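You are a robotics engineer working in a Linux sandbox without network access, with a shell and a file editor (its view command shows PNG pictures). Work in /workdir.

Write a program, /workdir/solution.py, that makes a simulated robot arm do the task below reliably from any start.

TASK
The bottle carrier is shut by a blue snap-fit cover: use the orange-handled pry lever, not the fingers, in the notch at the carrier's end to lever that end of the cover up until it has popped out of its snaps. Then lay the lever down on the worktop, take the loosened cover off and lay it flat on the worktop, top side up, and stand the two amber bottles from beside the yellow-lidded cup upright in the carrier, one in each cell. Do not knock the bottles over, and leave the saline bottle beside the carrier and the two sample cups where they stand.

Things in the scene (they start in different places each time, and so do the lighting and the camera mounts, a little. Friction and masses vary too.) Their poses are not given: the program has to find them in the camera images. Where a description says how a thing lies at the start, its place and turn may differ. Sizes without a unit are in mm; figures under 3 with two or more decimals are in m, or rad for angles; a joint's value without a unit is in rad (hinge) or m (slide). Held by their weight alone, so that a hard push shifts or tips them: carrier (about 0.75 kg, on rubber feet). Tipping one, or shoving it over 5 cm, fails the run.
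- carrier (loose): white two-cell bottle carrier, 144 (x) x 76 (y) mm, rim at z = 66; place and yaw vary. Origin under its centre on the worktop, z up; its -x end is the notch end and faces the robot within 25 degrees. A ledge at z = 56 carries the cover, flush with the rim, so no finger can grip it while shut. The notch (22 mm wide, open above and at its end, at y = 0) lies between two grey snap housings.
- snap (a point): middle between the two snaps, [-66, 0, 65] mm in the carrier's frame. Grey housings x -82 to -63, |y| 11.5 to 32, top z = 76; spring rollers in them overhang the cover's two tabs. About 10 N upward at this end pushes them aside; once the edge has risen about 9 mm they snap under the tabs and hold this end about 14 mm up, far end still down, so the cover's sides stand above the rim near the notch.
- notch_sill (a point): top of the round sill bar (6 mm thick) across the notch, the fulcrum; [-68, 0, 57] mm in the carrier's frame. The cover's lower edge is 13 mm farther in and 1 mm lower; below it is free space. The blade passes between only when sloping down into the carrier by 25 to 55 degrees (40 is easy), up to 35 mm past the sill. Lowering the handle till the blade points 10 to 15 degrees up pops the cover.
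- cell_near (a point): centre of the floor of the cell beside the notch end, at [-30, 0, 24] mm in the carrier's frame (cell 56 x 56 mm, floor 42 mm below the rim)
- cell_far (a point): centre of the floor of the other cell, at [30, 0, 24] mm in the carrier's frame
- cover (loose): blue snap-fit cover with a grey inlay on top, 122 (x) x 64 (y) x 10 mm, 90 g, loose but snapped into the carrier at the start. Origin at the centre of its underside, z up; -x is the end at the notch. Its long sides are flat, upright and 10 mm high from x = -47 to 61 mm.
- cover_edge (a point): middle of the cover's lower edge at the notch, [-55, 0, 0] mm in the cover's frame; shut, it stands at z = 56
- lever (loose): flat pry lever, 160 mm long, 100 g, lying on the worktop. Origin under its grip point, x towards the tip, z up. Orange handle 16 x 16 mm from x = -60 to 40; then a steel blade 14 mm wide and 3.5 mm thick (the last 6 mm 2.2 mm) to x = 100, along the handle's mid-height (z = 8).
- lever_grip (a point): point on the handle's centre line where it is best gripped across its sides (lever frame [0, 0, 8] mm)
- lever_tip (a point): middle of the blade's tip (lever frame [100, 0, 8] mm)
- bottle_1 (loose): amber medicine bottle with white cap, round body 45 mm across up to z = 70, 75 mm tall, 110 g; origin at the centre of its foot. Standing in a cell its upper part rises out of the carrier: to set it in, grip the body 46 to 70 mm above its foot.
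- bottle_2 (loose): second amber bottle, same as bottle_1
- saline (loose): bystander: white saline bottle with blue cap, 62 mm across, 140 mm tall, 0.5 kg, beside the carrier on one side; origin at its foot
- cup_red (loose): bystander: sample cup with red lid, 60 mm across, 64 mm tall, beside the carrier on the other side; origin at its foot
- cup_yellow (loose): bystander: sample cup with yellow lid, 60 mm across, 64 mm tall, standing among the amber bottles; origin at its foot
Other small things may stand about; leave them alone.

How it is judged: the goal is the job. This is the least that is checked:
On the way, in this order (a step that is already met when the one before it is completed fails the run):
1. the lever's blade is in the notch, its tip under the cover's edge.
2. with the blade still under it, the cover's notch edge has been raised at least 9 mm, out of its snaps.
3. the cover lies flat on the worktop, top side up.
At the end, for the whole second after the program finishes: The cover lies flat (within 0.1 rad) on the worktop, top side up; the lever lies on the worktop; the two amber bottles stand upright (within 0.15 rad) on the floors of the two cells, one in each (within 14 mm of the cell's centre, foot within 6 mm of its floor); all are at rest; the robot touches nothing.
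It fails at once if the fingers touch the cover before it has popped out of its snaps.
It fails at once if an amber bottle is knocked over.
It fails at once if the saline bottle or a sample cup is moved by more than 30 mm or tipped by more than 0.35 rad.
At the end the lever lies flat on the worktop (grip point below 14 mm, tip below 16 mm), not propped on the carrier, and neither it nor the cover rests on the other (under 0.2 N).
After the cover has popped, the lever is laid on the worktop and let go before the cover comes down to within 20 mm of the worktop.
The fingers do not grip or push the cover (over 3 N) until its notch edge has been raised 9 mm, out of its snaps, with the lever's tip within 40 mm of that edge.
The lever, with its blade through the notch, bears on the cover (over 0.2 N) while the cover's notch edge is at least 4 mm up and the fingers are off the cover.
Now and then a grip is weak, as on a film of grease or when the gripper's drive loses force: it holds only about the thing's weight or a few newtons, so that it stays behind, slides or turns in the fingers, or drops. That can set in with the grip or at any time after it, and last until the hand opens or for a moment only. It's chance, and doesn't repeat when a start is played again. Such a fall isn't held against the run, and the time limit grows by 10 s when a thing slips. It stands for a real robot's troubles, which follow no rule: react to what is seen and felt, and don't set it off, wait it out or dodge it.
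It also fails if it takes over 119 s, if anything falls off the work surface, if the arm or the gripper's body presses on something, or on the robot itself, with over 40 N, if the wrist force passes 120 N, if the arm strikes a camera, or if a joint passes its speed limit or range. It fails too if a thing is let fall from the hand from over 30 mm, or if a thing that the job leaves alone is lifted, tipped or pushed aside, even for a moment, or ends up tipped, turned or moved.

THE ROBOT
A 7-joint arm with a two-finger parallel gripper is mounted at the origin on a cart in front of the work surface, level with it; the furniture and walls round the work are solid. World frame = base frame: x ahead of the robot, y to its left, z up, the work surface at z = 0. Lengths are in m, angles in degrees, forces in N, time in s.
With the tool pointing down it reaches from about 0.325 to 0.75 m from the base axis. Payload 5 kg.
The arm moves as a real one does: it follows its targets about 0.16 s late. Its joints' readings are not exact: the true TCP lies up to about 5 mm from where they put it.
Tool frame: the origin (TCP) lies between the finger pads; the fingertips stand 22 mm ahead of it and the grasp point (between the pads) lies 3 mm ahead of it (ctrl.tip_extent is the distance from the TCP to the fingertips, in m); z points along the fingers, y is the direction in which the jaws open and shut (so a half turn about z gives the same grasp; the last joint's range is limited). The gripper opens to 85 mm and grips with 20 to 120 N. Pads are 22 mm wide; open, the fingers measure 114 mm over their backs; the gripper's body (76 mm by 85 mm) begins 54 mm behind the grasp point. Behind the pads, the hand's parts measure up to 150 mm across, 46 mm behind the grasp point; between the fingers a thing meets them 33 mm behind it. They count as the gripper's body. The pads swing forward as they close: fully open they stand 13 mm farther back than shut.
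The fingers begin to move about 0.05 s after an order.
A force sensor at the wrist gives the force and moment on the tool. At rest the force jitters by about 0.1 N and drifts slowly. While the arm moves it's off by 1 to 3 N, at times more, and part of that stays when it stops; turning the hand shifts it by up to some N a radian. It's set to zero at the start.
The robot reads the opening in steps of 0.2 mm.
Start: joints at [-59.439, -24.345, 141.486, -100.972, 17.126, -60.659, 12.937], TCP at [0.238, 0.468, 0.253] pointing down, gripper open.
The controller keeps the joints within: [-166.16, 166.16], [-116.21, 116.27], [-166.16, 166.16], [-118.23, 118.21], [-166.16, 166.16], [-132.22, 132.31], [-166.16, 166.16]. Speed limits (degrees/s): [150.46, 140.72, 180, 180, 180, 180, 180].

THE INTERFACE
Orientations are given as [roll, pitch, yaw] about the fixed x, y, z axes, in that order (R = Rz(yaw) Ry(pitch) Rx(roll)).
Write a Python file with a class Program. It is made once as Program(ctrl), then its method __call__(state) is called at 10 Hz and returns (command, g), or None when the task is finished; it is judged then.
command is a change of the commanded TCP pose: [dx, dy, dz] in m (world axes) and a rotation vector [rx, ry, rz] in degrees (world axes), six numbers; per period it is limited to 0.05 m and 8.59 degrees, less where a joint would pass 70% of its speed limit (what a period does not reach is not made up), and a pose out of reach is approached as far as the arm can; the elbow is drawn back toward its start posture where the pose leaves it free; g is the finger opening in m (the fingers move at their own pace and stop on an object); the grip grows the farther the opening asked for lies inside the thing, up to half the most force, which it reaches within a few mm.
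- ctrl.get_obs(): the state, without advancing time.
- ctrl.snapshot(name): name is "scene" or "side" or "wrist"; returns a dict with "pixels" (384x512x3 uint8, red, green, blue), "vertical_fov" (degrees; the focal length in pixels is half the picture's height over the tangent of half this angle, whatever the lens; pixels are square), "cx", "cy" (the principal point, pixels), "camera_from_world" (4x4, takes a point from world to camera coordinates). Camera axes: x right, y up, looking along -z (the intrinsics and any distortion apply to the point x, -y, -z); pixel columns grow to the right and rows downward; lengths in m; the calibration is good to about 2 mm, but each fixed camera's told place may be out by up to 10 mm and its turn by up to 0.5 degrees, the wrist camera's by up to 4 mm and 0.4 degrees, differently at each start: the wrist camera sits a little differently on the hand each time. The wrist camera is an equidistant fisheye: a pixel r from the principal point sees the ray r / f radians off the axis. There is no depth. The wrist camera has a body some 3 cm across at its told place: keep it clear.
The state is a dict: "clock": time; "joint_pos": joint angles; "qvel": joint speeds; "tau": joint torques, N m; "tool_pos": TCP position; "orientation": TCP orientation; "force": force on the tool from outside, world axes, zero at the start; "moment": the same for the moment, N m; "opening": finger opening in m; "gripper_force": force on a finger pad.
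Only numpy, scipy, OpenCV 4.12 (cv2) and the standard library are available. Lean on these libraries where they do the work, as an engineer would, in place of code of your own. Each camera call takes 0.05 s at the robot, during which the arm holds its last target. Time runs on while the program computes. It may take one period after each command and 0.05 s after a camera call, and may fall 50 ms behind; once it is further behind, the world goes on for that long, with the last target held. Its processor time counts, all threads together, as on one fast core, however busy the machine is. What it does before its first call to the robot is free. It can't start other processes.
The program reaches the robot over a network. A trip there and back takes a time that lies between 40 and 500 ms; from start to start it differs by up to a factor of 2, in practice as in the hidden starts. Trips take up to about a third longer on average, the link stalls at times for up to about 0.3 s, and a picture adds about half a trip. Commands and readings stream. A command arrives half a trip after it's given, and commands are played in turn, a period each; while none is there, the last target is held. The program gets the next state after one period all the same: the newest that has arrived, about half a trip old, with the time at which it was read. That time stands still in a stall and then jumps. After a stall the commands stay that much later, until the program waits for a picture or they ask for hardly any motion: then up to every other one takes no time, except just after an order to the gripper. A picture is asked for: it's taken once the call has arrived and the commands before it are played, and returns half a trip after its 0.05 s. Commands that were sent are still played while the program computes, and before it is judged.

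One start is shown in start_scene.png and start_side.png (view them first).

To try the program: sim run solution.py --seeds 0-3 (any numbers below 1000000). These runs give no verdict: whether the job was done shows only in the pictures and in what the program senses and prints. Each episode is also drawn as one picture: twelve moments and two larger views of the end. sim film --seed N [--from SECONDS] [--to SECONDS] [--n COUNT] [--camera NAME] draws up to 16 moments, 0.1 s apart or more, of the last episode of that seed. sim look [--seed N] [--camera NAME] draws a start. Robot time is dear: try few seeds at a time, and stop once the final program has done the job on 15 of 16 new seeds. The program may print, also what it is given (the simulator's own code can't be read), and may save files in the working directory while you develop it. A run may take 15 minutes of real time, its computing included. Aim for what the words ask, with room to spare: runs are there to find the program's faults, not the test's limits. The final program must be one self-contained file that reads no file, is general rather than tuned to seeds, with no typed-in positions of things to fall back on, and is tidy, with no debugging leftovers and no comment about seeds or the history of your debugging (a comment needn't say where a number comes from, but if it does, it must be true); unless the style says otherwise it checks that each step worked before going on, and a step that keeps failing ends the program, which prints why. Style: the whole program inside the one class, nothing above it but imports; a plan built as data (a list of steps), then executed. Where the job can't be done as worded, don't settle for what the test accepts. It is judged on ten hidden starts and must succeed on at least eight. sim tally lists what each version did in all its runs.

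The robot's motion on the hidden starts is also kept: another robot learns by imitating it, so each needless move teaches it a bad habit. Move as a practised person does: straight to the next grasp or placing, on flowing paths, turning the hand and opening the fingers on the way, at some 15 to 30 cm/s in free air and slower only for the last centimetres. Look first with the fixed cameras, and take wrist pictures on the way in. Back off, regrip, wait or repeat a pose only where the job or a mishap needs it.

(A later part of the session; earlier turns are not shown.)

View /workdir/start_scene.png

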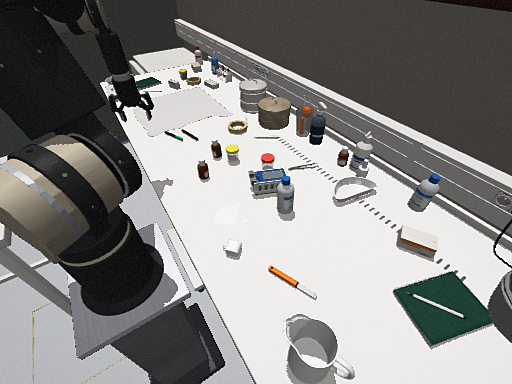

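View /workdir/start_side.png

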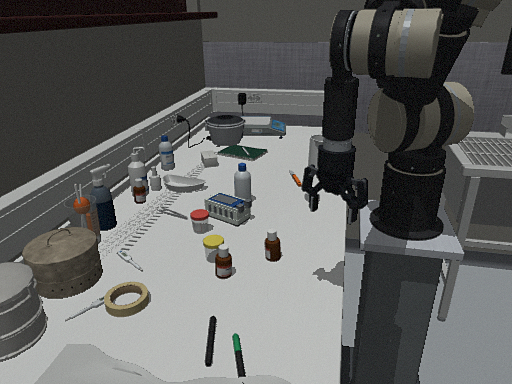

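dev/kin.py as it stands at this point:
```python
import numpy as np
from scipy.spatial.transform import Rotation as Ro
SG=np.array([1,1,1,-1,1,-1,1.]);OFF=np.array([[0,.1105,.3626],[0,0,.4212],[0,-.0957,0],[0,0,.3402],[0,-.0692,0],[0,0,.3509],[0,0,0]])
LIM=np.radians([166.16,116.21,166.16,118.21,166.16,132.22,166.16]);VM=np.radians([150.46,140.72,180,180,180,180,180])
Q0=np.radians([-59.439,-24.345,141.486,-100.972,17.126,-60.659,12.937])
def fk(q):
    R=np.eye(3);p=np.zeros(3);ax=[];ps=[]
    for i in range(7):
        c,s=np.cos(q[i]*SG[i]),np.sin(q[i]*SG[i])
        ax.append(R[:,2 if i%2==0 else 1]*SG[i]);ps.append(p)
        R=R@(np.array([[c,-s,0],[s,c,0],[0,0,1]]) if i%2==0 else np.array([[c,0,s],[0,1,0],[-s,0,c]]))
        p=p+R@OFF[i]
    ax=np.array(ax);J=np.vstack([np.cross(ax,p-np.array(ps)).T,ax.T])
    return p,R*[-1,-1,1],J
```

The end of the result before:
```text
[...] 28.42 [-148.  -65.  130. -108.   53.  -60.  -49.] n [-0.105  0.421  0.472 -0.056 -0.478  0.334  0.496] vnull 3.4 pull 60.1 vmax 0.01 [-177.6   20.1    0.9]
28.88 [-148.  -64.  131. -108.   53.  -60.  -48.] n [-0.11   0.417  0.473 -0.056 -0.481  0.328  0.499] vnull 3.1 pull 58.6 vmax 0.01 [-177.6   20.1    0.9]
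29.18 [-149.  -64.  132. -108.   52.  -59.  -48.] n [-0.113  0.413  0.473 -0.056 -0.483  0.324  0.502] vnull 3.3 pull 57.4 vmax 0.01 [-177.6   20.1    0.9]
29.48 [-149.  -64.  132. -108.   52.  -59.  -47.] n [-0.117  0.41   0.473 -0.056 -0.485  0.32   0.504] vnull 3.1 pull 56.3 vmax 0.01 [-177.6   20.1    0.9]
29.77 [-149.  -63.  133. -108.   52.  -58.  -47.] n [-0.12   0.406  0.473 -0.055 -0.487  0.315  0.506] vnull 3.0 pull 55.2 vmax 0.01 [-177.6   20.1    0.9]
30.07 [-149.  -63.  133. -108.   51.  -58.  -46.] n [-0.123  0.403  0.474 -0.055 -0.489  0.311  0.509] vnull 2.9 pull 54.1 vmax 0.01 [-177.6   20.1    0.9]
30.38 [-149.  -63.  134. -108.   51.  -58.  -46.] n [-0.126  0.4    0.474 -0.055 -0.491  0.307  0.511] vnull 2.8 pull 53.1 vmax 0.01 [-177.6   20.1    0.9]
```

```bash
cd /workdir; cat > dev/fitik2.py <<'E'
import pickle,sys,itertools;sys.path.insert(0,'dev')
from kin import *
import cv2
from multiprocessing import Pool
np.set_printoptions(precision=3,suppress=True,linewidth=200)
log,pics=pickle.load(open('data/p1.pkl','rb'))
P=[log[0][0]['tool_pos']]+[l[1] for l in log];RR=[Ro.from_euler('xyz',log[0][0]['orientation'],degrees=True).as_matrix()]+[l[2] for l in log]
T=np.array([l[0]['clock'] for l in log])
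chk={}
for p in pics[:1]+pics[2:]:
    i=np.searchsorted(T,p[1]['clock']-.15)-1;chk[i]=np.radians(p[1]['joint_pos'])
chk[len(log)-12]=np.radians(log[-5][0]['joint_pos'])
def sim(a,v=False):
    lam,k,nit,w,act,tol,once=a
    q=Q0.copy();err=[];W=np.array([1,1,1,w,w,w])
    for i in range(len(log)):
        p,R,_=fk(q);pt=p+P[i+1]-P[i];Rt=RR[i+1]@RR[i].T@R;qn=q.copy()
        for it in range(nit):
            p,R,J=fk(qn);e=np.r_[pt-p,cv2.Rodrigues(Rt@R.T)[0].ravel()]*W;J=J*W[:,None]
            if np.abs(e).max()<tol: break
            free=np.ones(7)
            for rep in range(2):
                Jf=J*free;Jp=Jf.T@np.linalg.inv(Jf@Jf.T+lam**2*np.eye(6))
                dq=Jp@e
                if not once or it==0: dq=dq+(np.eye(7)-np.linalg.pinv(Jf)@Jf)@(k*(Q0-qn)*free)
                bad=(np.abs(qn)>=LIM-1e-6)&(dq*qn>0)
                if not act or not bad.any(): break
                free[bad]=0
            qn=np.clip(qn+dq,-LIM,LIM)
        s=np.abs((qn-q)/(VM*.07)).max();q=q+(qn-q)/max(1,s)
        if i in chk:
            err.append(np.degrees(np.abs(q-chk[i]).max()))
            if v: print(np.degrees(q).round(0),np.degrees(chk[i]).round(0),fk(q)[0]-fk(chk[i])[0])
    return np.mean(err),a,np.round(err)
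if __name__=='__main__':
    A=list(itertools.product([.01,.05],[.005,.01,.02],[3,10,30],[.3,1],[0,1],[1e-4],[0,1]))
    r=sorted(Pool(4).map(sim,A),key=lambda r:r[0])
    for x in r[:15]:print(x)
    sim(r[0][1],True)
E
time OMP_NUM_THREADS=1 python3 dev/fitik2.py
```

```text
(np.float64(4.612200963507153), (0.01, 0.01, 3, 1, 1, 0.0001, 0), array([ 2.,  2.,  2.,  1.,  7.,  8.,  2.,  3.,  4., 11.,  9.]))
(np.float64(5.181559187144914), (0.01, 0.01, 3, 0.3, 1, 0.0001, 0), array([ 2.,  2.,  2.,  1.,  6.,  9.,  3.,  5., 11.,  9.,  8.]))
(np.float64(5.625683907256216), (0.01, 0.01, 3, 1, 1, 0.0001, 1), array([ 2.,  2.,  2.,  2.,  9., 12.,  3.,  4., 11.,  8.,  8.]))
(np.float64(5.69366638038115), (0.01, 0.02, 10, 1, 1, 0.0001, 1), array([ 2.,  2.,  2.,  1.,  6.,  9.,  5.,  4., 10.,  7., 15.]))
(np.float64(6.514872460690657), (0.01, 0.02, 3, 0.3, 1, 0.0001, 0), array([ 2.,  1.,  2.,  2.,  2.,  4.,  5.,  4.,  9., 23., 19.]))
(np.float64(6.717506863084616), (0.01, 0.01, 30, 1, 1, 0.0001, 0), array([ 2.,  2.,  2.,  1.,  6.,  9.,  3.,  5., 29.,  7.,  7.]))
(np.float64(6.927713875235162), (0.01, 0.02, 3, 1, 1, 0.0001, 0), array([ 2.,  1.,  2.,  2.,  2.,  4.,  6.,  5.,  8., 25., 19.]))
(np.float64(7.107249522294463), (0.01, 0.02, 10, 0.3, 1, 0.0001, 0), array([ 2.,  1.,  2.,  1.,  2.,  2.,  8.,  6., 10., 23., 21.]))
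(np.float64(7.202268639124987), (0.01, 0.02, 3, 1, 1, 0.0001, 1), array([ 2.,  2.,  2.,  1.,  6.,  9.,  8.,  7., 17., 11., 16.]))
(np.float64(7.31772350524266), (0.05, 0.005, 10, 1, 1, 0.0001, 0), array([ 2.,  2.,  2.,  2.,  8., 15., 13., 14.,  8., 10.,  5.]))
(np.float64(7.524563497687808), (0.01, 0.005, 3, 1, 1, 0.0001, 1), array([ 2.,  2.,  2.,  2., 11., 13.,  5.,  5., 26., 11.,  5.]))
(np.float64(7.526150733791224), (0.05, 0.005, 30, 0.3, 1, 0.0001, 0), array([ 2.,  2.,  2.,  1.,  8., 12., 12., 12., 10., 12., 10.]))
(np.float64(7.582977191608837), (0.01, 0.005, 3, 1, 1, 0.0001, 0), array([ 2.,  2.,  2.,  2.,  9., 16.,  6.,  7., 15., 15.,  8.]))
(np.float64(7.594903988794965), (0.01, 0.01, 30, 1, 1, 0.0001, 1), array([ 2.,  2.,  2.,  2.,  9., 11.,  8.,  6., 26., 10.,  5.]))
(np.float64(7.715696266909435), (0.05, 0.01, 30, 0.3, 1, 0.0001, 1), array([ 2.,  2.,  2.,  1.,  9., 12., 12., 12., 10., 11., 12.]))
[ -92.  -34.  141. -101.   26.  -55.    9.] [ -92.  -33.  142. -101.   24.  -55.   10.] [ 0.001 -0.003 -0.   ]
[-115.  -29.  130. -115.   29.  -49.   14.] [-114.  -28.  130. -115.   28.  -50.   15.] [ 0.001 -0.    -0.007]
[-122.  -35.  140. -117.   35.  -40.   10.] [-123.  -36.  141. -115.   34.  -41.   11.] [-0.01   0.001 -0.002]
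[-115.  -61.  111. -117.   68.  -63.  -24.] [-115.  -60.  111. -118.   68.  -62.  -24.] [-0.005 -0.003 -0.003]
[-138.  -68.  135.  -89.   50.  -96.   -7.] [-140.  -64.  141.  -88.   46.  -94.   -2.] [ 0.002  0.002 -0.   ]
[-139. -109.   63. -118.   86. -129.  -46.] [-138. -107.   71. -118.   79. -124.  -49.] [0.034 0.01  0.001]
[-166.  -67.  111.  -91.   76.  -88.   24.] [-166.  -65.  111.  -93.   76.  -87.   25.] [ 0.008 -0.002 -0.007]
[-166.  -77.  109.  -93.   85.  -89.   18.] [-166.  -76.  109.  -95.   87.  -88.   18.] [ 0.005 -0.003 -0.004]
[-129.  -53.  118. -118.   44.  -37. -136.] [-129.  -56.  115. -118.   48.  -40. -140.] [ 0.002 -0.004 -0.002]
[-147.  -63.  128. -108.   52.  -62.  -49.] [-146.  -72.  116. -107.   61.  -72.  -59.] [ 0.007 -0.003 -0.012]
[-151.  -57.  142. -109.   42.  -52.  -38.] [-149.  -63.  133. -108.   51.  -58.  -47.] [ 0.007 -0.002 -0.002]

real	0m7.720s
user	0m24.459s
sys	0m0.114s
```

```bash
cd /workdir; cat >> dev/kin.py <<'E'
import cv2
def ik(q,pt,Rt,nit=3,k=.01,lam=.01):
    qn=q.copy()
    for it in range(nit):
        p,R,J=fk(qn);e=np.r_[pt-p,cv2.Rodrigues(Rt@R.T)[0].ravel()]
        if np.abs(e).max()<1e-4: break
        free=np.ones(7)
        for rep in range(3):
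            Jf=J*free;dq=Jf.T@np.linalg.solve(Jf@Jf.T+lam**2*np.eye(6),e)
            dq=dq+(np.eye(7)-np.linalg.pinv(Jf)@Jf)@(k*(Q0-qn)*free)
            bad=(np.abs(qn)>=LIM-1e-6)&(dq*qn>0)&(free>0)
            if not bad.any(): break
            free[bad]=0
        qn=np.clip(qn+dq,-LIM,LIM)
    return qn
def RT(yaw,pitch=0,roll=0): return Ro.from_euler('xyz',[180+roll,pitch,yaw],degrees=True).as_matrix()
def line(q,p1,R1,n=40):
    p0,R0,_=fk(q);rv=Ro.from_matrix(R1@R0.T).as_rotvec();m=0
    for u in np.linspace(0,1,n+1)[1:]:
        qn=ik(q,p0+u*(np.array(p1)-p0),Ro.from_rotvec(u*rv).as_matrix()@R0);m=max(m,np.abs((qn-q)/VM/.1).max());q=qn
    p,R,_=fk(q);return q,np.linalg.norm(p-p1),np.degrees(Ro.from_matrix(R1@R.T).magnitude()),m
E
cat > dev/reach.py <<'E'
import sys;sys.path.insert(0,'dev')
from kin import *
np.set_printoptions(precision=3,suppress=True,linewidth=200)
for z in (.04,.13,.25):
  q=line(Q0,[.55,0,z],RT(0))[0];print(z)
  for r in np.arange(.5,.26,-.02):
    q,e,a,m=line(q,[r,0,z],RT(0),15);print(round(r,2),np.degrees(q).round(0),round(e,4),round(a,1),round(m,2))
E
python3 dev/reach.py
```

```text
0.04
0.5 [-129.  -49.  149. -111.   45.  -33.  -10.] 0.0 0.0 0.04
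0.48 [-128.  -47.  151. -115.   45.  -30.  -10.] 0.0 0.0 0.01
0.46 [-127.  -46.  151. -118.   47.  -28.  -11.] 0.0 0.0 0.09
0.44 [-117.  -78.  113. -118.   89.  -64.  -52.] 0.001 0.0 0.4
0.42 [-124. -116.   77. -118.  108. -113.  -56.] 0.0083 0.2 0.5
0.4 [-124. -116.   76. -118.  108. -114.  -56.] 0.0257 0.5 0.0
0.38 [-125. -116.   75. -118.  107. -115.  -56.] 0.0432 0.8 0.0
0.36 [-126. -116.   74. -118.  106. -116.  -56.] 0.0605 1.2 0.01
0.34 [-126. -116.   72. -118.  105. -118.  -57.] 0.0779 1.5 0.01
0.32 [-127. -116.   70. -118.  104. -120.  -57.] 0.0952 1.8 0.01
0.3 [-128. -116.   68. -118.  103. -122.  -58.] 0.1124 2.0 0.02
0.28 [-130. -116.   64. -118.  102. -125.  -59.] 0.1296 2.3 0.03
0.13
0.5 [-123.  -38.  142. -111.   34.  -43.   -2.] 0.0 0.0 0.04
0.48 [-121.  -36.  141. -115.   34.  -41.   -1.] 0.0 0.0 0.02
0.46 [-116.  -38.  134. -118.   42.  -41.  -10.] 0.0 0.0 0.11
0.44 [-112.  -56.  114. -118.   66.  -56.  -36.] 0.0001 0.0 0.12
0.42 [-118.  -89.   86. -118.   88.  -93.  -56.] 0.0001 0.0 0.18
0.4 [-130. -111.   62. -118.   97. -124.  -61.] 0.0 0.0 0.15
0.38 [-135. -115.   54. -118.   99. -132.  -62.] 0.0104 0.2 0.08
0.36 [-135. -114.   54. -118.   97. -132.  -63.] 0.0274 0.5 0.01
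0.34 [-135. -113.   53. -118.   95. -132.  -64.] 0.0444 0.8 0.01
0.32 [-135. -112.   53. -118.   94. -132.  -65.] 0.0614 1.0 0.01
0.3 [-135. -111.   53. -118.   92. -132.  -66.] 0.0783 1.3 0.01
0.28 [-135. -110.   52. -118.   90. -132.  -68.] 0.0952 1.6 0.01
0.25
0.5 [-114.  -25.  130. -106.   22.  -59.    8.] 0.0 0.0 0.05
0.48 [-109.  -21.  127. -111.   20.  -58.    9.] 0.0 0.0 0.02
0.46 [-102.  -18.  122. -115.   18.  -57.   10.] 0.0 0.0 0.03
0.44 [ -95.  -19.  113. -118.   21.  -56.    6.] 0.0 0.0 0.07
0.42 [ -95.  -30.  103. -118.   35.  -60.  -10.] 0.0 0.0 0.06
0.4 [ -99.  -44.   94. -118.   49.  -67.  -27.] 0.0 0.0 0.07
0.38 [-106.  -61.   83. -118.   62.  -82.  -44.] 0.0 0.0 0.09
0.36 [-117.  -79.   70. -118.   71. -102.  -59.] 0.0 0.0 0.09
0.34 [-128.  -92.   55. -118.   74. -121.  -70.] 0.0 0.0 0.08
0.32 [-137.  -98.   46. -118.   73. -132.  -78.] 0.0045 0.1 0.06
0.3 [-137.  -96.   45. -118.   71. -132.  -80.] 0.0194 0.3 0.01
0.28 [-137.  -95.   44. -118.   68. -132.  -82.] 0.034 0.4 0.01
```

```bash
cd /workdir; cat > dev/v2.py <<'E'
import pickle,glob,numpy as np,cv2
fs=sorted(glob.glob('data/s0_*'),key=lambda f:int(f.split('_')[1]))
D=[pickle.load(open(f,'rb')) for f in fs]
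ims=[cv2.resize(d['scene']['pixels'][120:250,170:340],None,fx=3,fy=3,interpolation=cv2.INTER_CUBIC) for d in D]
cv2.imwrite('pics/a.png',np.vstack([np.hstack(ims[i:i+3]) for i in range(0,12,3)])[...,::-1])
ims=[cv2.resize(d['wrist']['pixels'][225:345,110:410],None,fx=2,fy=2,interpolation=cv2.INTER_CUBIC) for d in D]
cv2.imwrite('pics/b.png',(255*(np.vstack([np.hstack(ims[i:i+3]) for i in range(0,12,3)])[...,::-1]/255)**.6).astype('u1'))
log,pics=pickle.load(open('data/p1.pkl','rb'))
a=cv2.resize(pics[4][0]['pixels'][90:220,190:360],None,fx=5,fy=5,interpolation=cv2.INTER_CUBIC)
b=cv2.resize(pics[3][0]['pixels'][170:300,220:390],None,fx=5,fy=5,interpolation=cv2.INTER_CUBIC)
c=cv2.resize(pics[3][0]['pixels'][30:160,230:400],None,fx=5,fy=5,interpolation=cv2.INTER_CUBIC)
d=cv2.resize(pics[10][0]['pixels'][0:130,330:500],None,fx=5,fy=5,interpolation=cv2.INTER_CUBIC)
cv2.imwrite('pics/c.png',(255*(np.vstack([np.hstack([a,b]),np.hstack([c,d])])[...,::-1]/255)**.7).astype('u1'))
E
python3 dev/v2.py
```

View /workdir/pics/a.png

View /workdir/pics/b.png

View /workdir/pics/c.png

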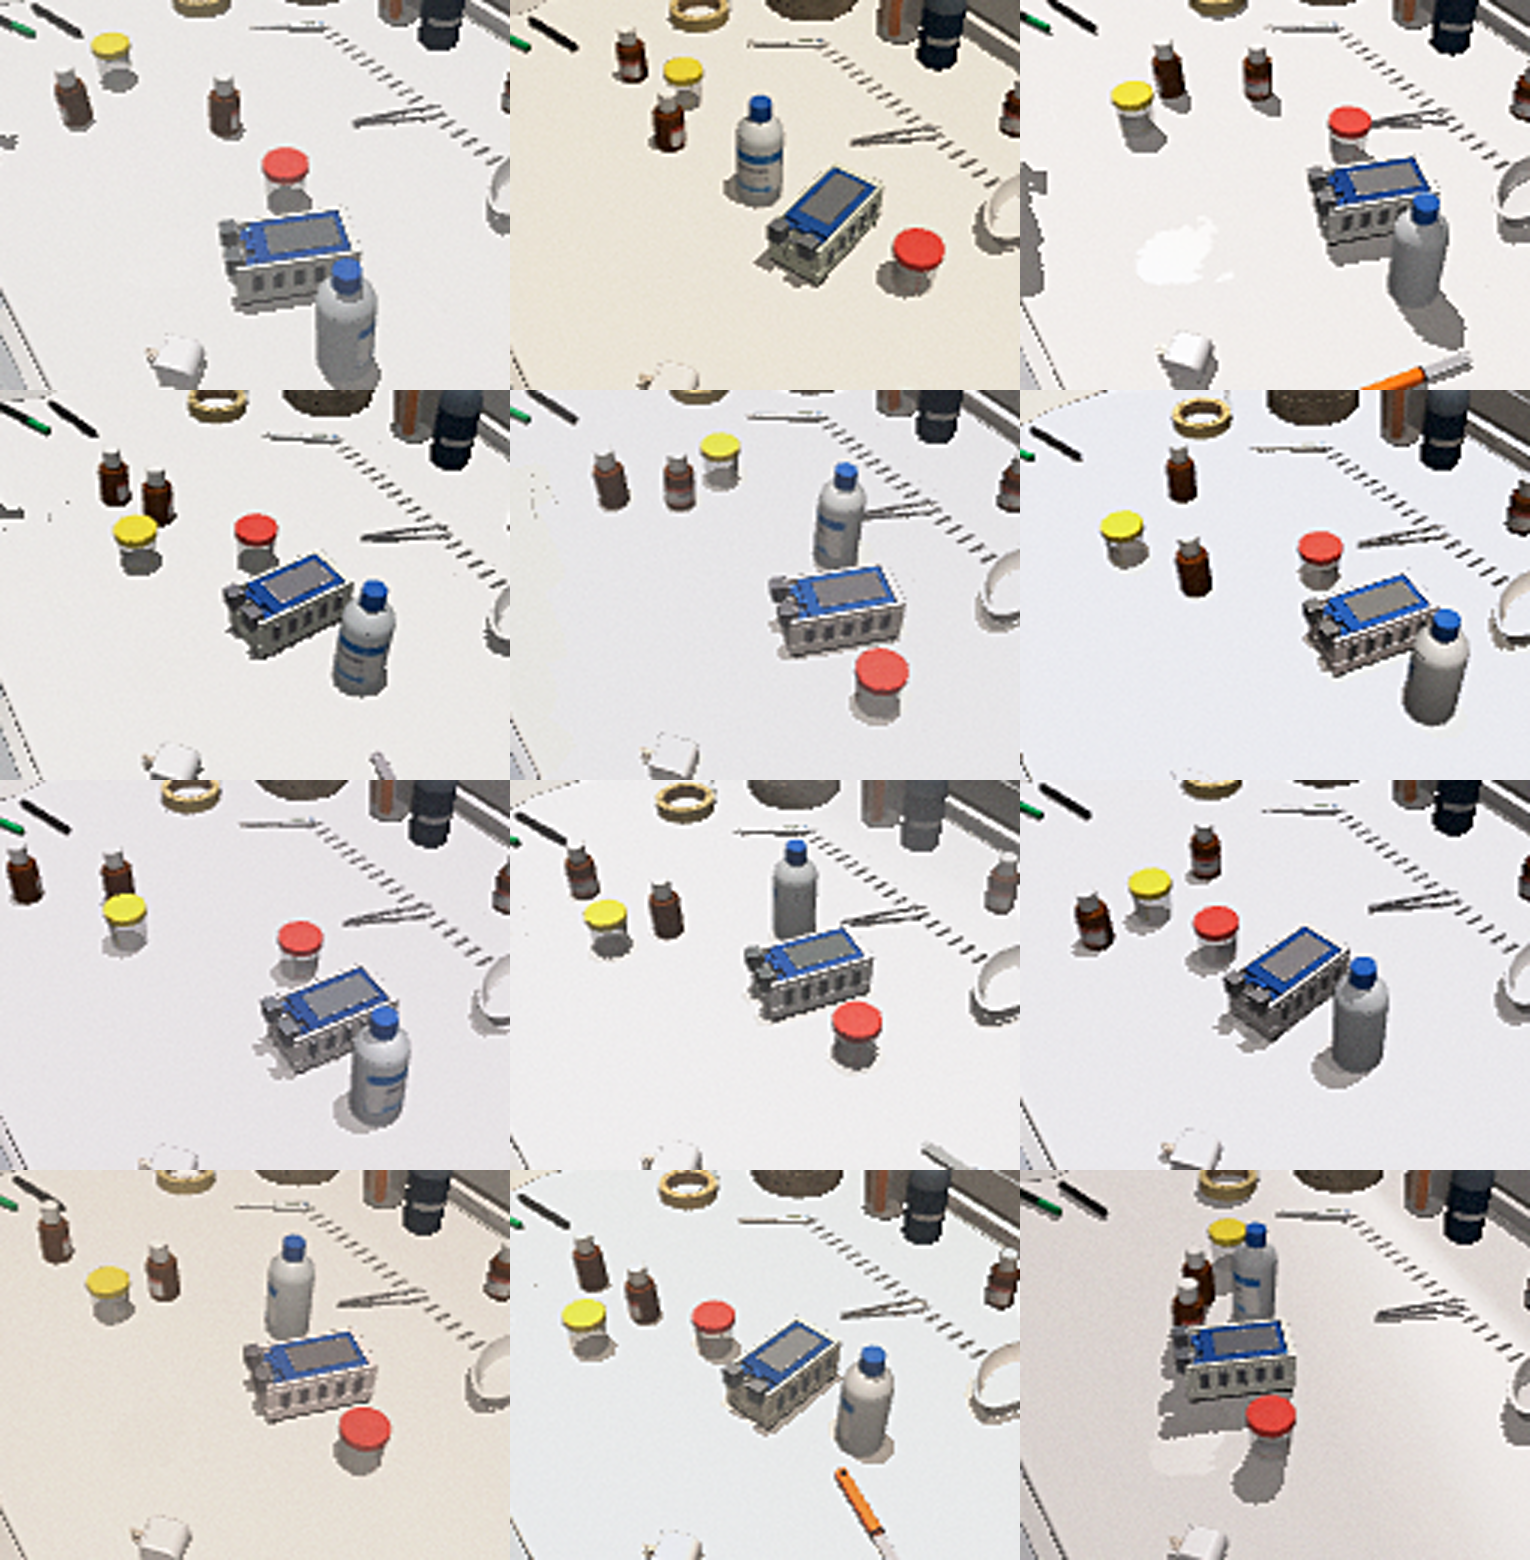

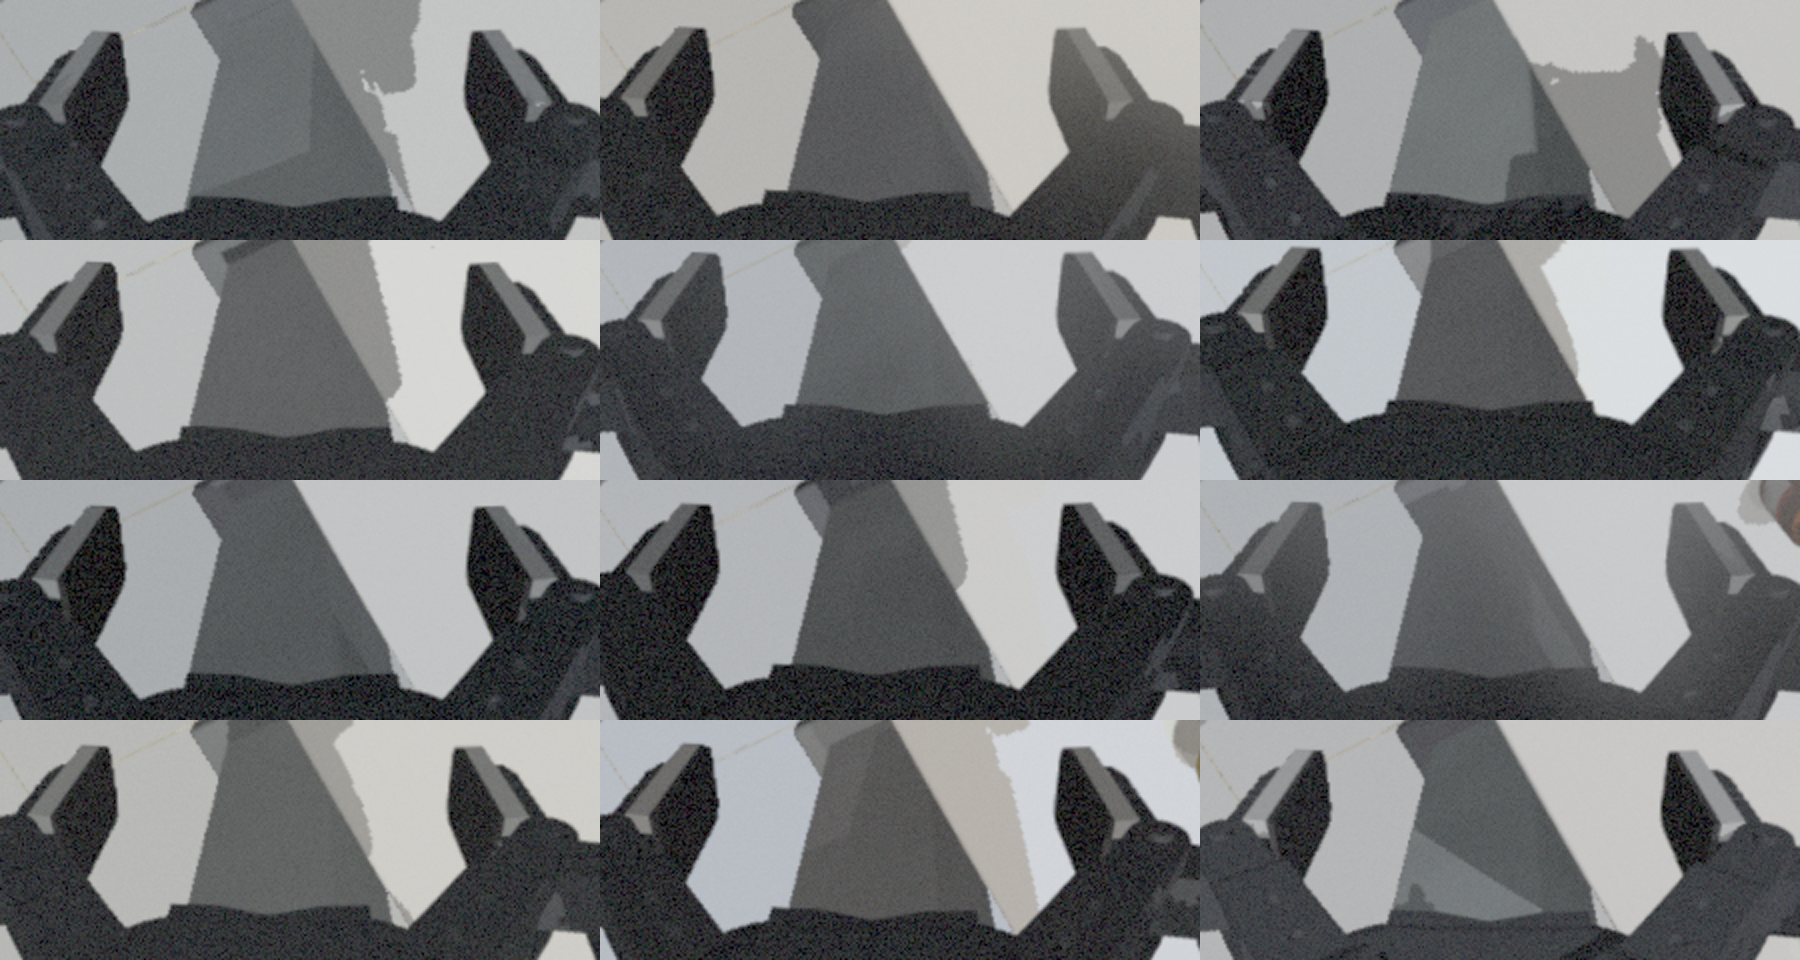

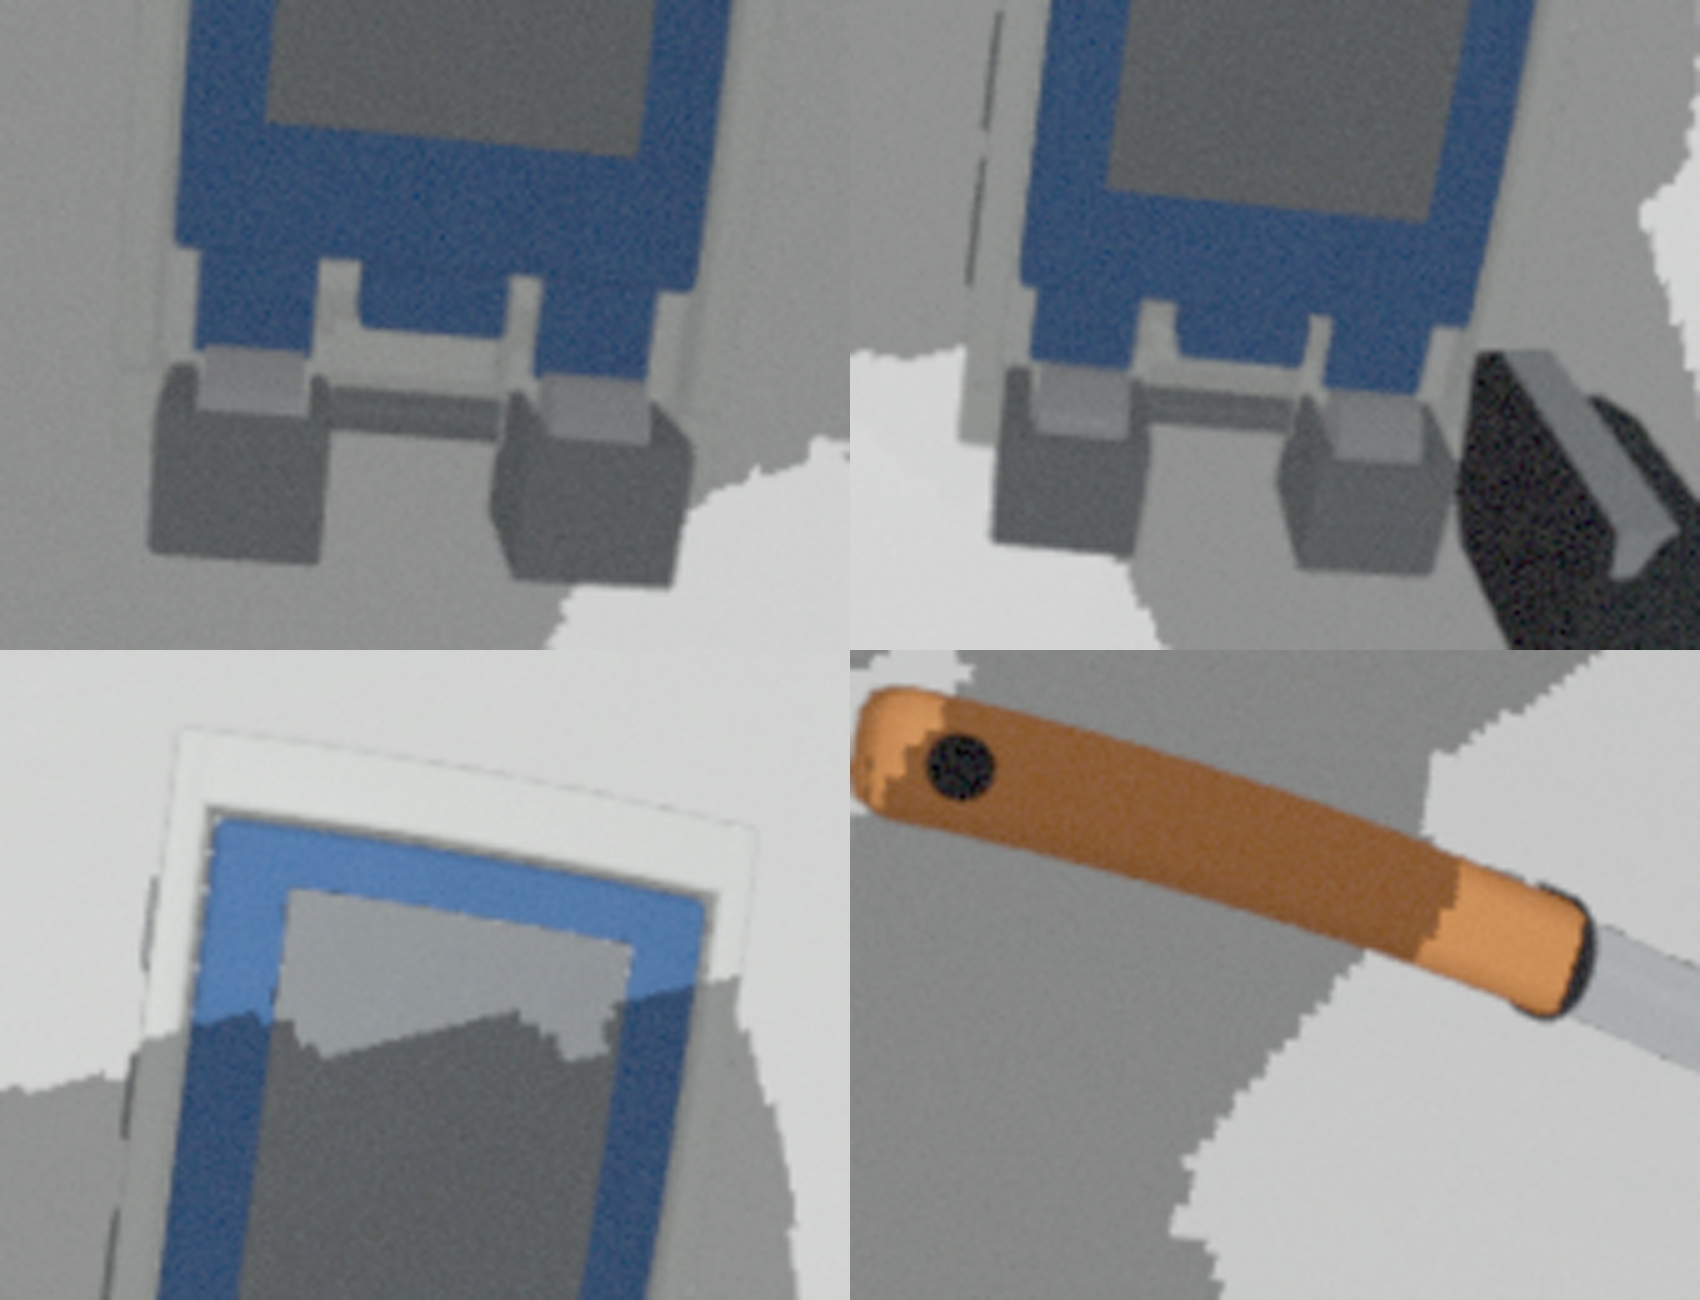

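```bash
cd /workdir; cat > dev/vis.py <<'E'
import pickle,glob,numpy as np,cv2,sys
from scipy.spatial.transform import Rotation as Ro
from scipy.optimize import least_squares
np.set_printoptions(precision=2,suppress=True,linewidth=200)
fs=sorted(glob.glob('data/s0_*'),key=lambda f:int(f.split('_')[1]))
D=[pickle.load(open(f,'rb')) for f in fs]
log,pics=pickle.load(open('data/p1.pkl','rb'))
def proj(s,P,fish=True,M=None):
    M=s['camera_from_world'] if M is None else M;p=(P@M[:3,:3].T+M[:3,3])*[1,-1,-1];f=192/np.tan(np.radians(s['vertical_fov']/2))
    r=np.hypot(p[...,0],p[...,1])+1e-12
    k=np.arctan2(r,p[...,2])/r if fish else 1/p[...,2]
    return p[...,:2]*(f*k)[...,None]+[s['cx'],s['cy']]
def pose(x):
    T=np.eye(4);T[:3,:3]=Ro.from_rotvec(x[3:6]).as_matrix();T[:3,3]=x[:3];return T
def ap(T,P): return P@T[:3,:3].T+T[:3,3]
def tool(st):
    T=np.eye(4);T[:3,:3]=Ro.from_euler('xyz',st['orientation'],degrees=True).as_matrix();T[:3,3]=st['tool_pos'];return T
def segs(L,step=.002):
    P=[];N=[]
    for a,b,n in L:
        a=np.array(a)/1e3;b=np.array(b)/1e3;k=max(2,int(np.linalg.norm(b-a)/step))
        P.append(np.linspace(a,b,k));N.append(np.tile((b-a)/np.linalg.norm(b-a)*n,(k,1)))
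    return np.vstack(P),np.vstack(N)
def edges(F,uv,uv2,w):
    t=uv2-uv;t/=np.linalg.norm(t,axis=1)[:,None];n=np.c_[-t[:,1],t[:,0]]
    s=np.arange(-w-2,w+2.01,.5);X=(uv[:,None]+s[None,:,None]*n[:,None]).astype('f4')
    pr=cv2.remap(F,X[...,0],X[...,1],cv2.INTER_LINEAR,borderMode=cv2.BORDER_REPLICATE)
    g=pr[:,:-2]-pr[:,2:];s=s[1:-1];i=g[:,3:-3].argmax(1)+3;j=i[:,None]+np.arange(-3,4)
    gg=np.take_along_axis(g,j,1);pk=gg[:,3];gg=np.maximum(gg-.2*pk[:,None],0)+1e-9
    d=(gg*s[j]).sum(1)/gg.sum(1)
    return uv+d[:,None]*n,n,pk
def fit(F,fn,x,sig,ws=(8,4,2,2),thr=4):
    x0=x.copy()
    for w in ws:
        uv,uv2=fn(x);e,n,pk=edges(F,uv,uv2,w);ok=(pk>thr)&(uv[:,0]>3)&(uv[:,1]>3)&(uv[:,0]<508)&(uv[:,1]<380)
        r=least_squares(lambda x:np.r_[((fn(x)[0]-e)*n).sum(1)[ok],(x-x0)/sig*.5],x,loss='soft_l1',f_scale=.5,x_scale=sig);x=r.x
    res=((fn(x)[0]-e)*n).sum(1)
    return x,res,ok
def draw(s,uv,k=3,name='a'):
    im=cv2.resize(s['pixels'],None,fx=k,fy=k,interpolation=cv2.INTER_CUBIC)
    for u in uv: cv2.circle(im,(int((u[0]+.5)*k),int((u[1]+.5)*k)),1,(0,255,0),-1)
    return im
E
cat > dev/t1.py <<'E'
exec(open('dev/vis.py').read())
# fingers
X=[]
for d in D+[dict(wrist=p[0],st=p[1]) for p in (pics[0],pics[2],pics[8],pics[9],pics[10])]:
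    s=d['wrist'];C=D[0]['wrist']['camera_from_world']@tool(D[0]['st']);h=d['st']['opening']*500
    z=22-(57.2-np.sqrt(57.5**2-(h-5.5)**2))
    L=[]
    for sg in(1,-1): L+=[((11,sg*(h+1),z),(11,sg*(h+5),z),sg),((-9,sg*h,z),(9,sg*h,z),sg),((-11,sg*h,z-30),(-11,sg*h,z-3),sg)]
    P,Tn=segs(L,.001);F=-s['pixels'].astype('f4').mean(2)
    for sign in (-1,):
        fn=lambda x:(proj(s,P,M=pose(x)@C),proj(s,P+sign*1e-4*Tn,M=pose(x)@C))
        x,res,ok=fit(F,fn,np.zeros(6),np.array([.0025]*3+[.004]*3),(12,5,2,2))
    print(round(h*2,1),x[:3]*1e3,np.degrees(x[3:]),ok.mean().round(2),res[ok].std().round(2));X.append(x)
    if len(X)==1: im=draw(s,fn(x)[0],4)[880:1400,500:1600];print(res)
print(np.mean(X[:12],0)*1e3,np.std(X[:12],0)*1e3)
cv2.imwrite('pics/a.png',im[...,::-1])
E
python3 dev/t1.py
```

View /workdir/pics/a.png

```text
85.3 [ 1.28 -3.31  2.63] [-0.11  0.07  0.34] 0.99 0.87
[ 2.97  2.95  2.93  0.42  0.13 -0.22 -0.26 -0.33 -0.48 -0.45 -0.27 -0.23 -0.22 -0.3  -0.25 -0.32 -0.23 -0.11 -0.09 -0.02  0.54 -1.56  0.05 -2.82 -1.75 -0.05  0.29  0.33  0.31  0.31  0.25  0.33  0.32
  0.19  0.09  0.28  0.25  0.29  0.22  0.18  0.17  0.23  0.25  0.32  0.3   0.18  0.15  0.13  3.04  2.95  2.94  0.17  0.06 -0.05 -0.14 -0.34 -0.3   0.08  0.08 -0.18 -0.37 -0.53  0.08 -0.11 -0.24 -0.45
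 -0.43  0.12  0.58  0.48  1.33 -1.59 -0.27 -0.04  0.1  -0.08 -0.07  0.05  0.11  0.1  -0.03  0.05  0.18  0.18  0.1   0.05  0.16  0.27  0.2   0.24  0.21  0.14  0.17  0.41  0.35  0.42]
85.3 [-2.68 -2.53  2.12] [-0.17  0.04  0.15] 0.97 0.82
85.3 [ 0.63 -3.56  0.77] [-0.12 -0.   -0.12] 0.98 0.89
85.3 [ 0.42 -0.92  3.74] [-0.17  0.13  0.14] 0.99 0.86
85.3 [ 0.04  0.36 -0.89] [-0.03  0.05  0.25] 0.93 0.83
85.3 [1.15 2.18 1.4 ] [-0.08  0.06 -0.02] 0.96 0.9
85.3 [ 0.9  -1.87  4.85] [-0.1  -0.08  0.19] 1.0 0.89
85.3 [-0.92 -1.35  2.92] [-0.03  0.06  0.07] 0.97 0.83
85.3 [ 1.43 -1.31  2.79] [-0.12 -0.06  0.02] 0.97 0.86
85.3 [-2.42 -2.86 -0.22] [-0.06  0.07  0.18] 1.0 0.93
85.3 [-1.73 -2.16  2.71] [-0.08 -0.17 -0.16] 1.0 0.89
85.3 [ 0.36 -3.68 -0.04] [-0.09 -0.31 -0.08] 0.98 0.89
85.0 [ 1.68 -3.29  2.17] [-0.18  0.22  0.29] 0.98 0.83
85.0 [ 1.61 -2.97  2.05] [-0.3   0.21  0.31] 0.99 0.84
85.0 [ 1.28 -3.34  2.13] [-0.08  0.1   0.37] 0.98 0.79
50.1 [1.59 0.44 2.25] [-1.84  0.17  0.23] 1.0 0.5
16.0 [ 1.62 -4.23  6.62] [-0.14  0.15  0.16] 1.0 0.26
[-0.13 -1.75  1.9  -1.68 -0.2   1.39] [1.39 1.64 1.65 0.76 2.12 2.58]
```

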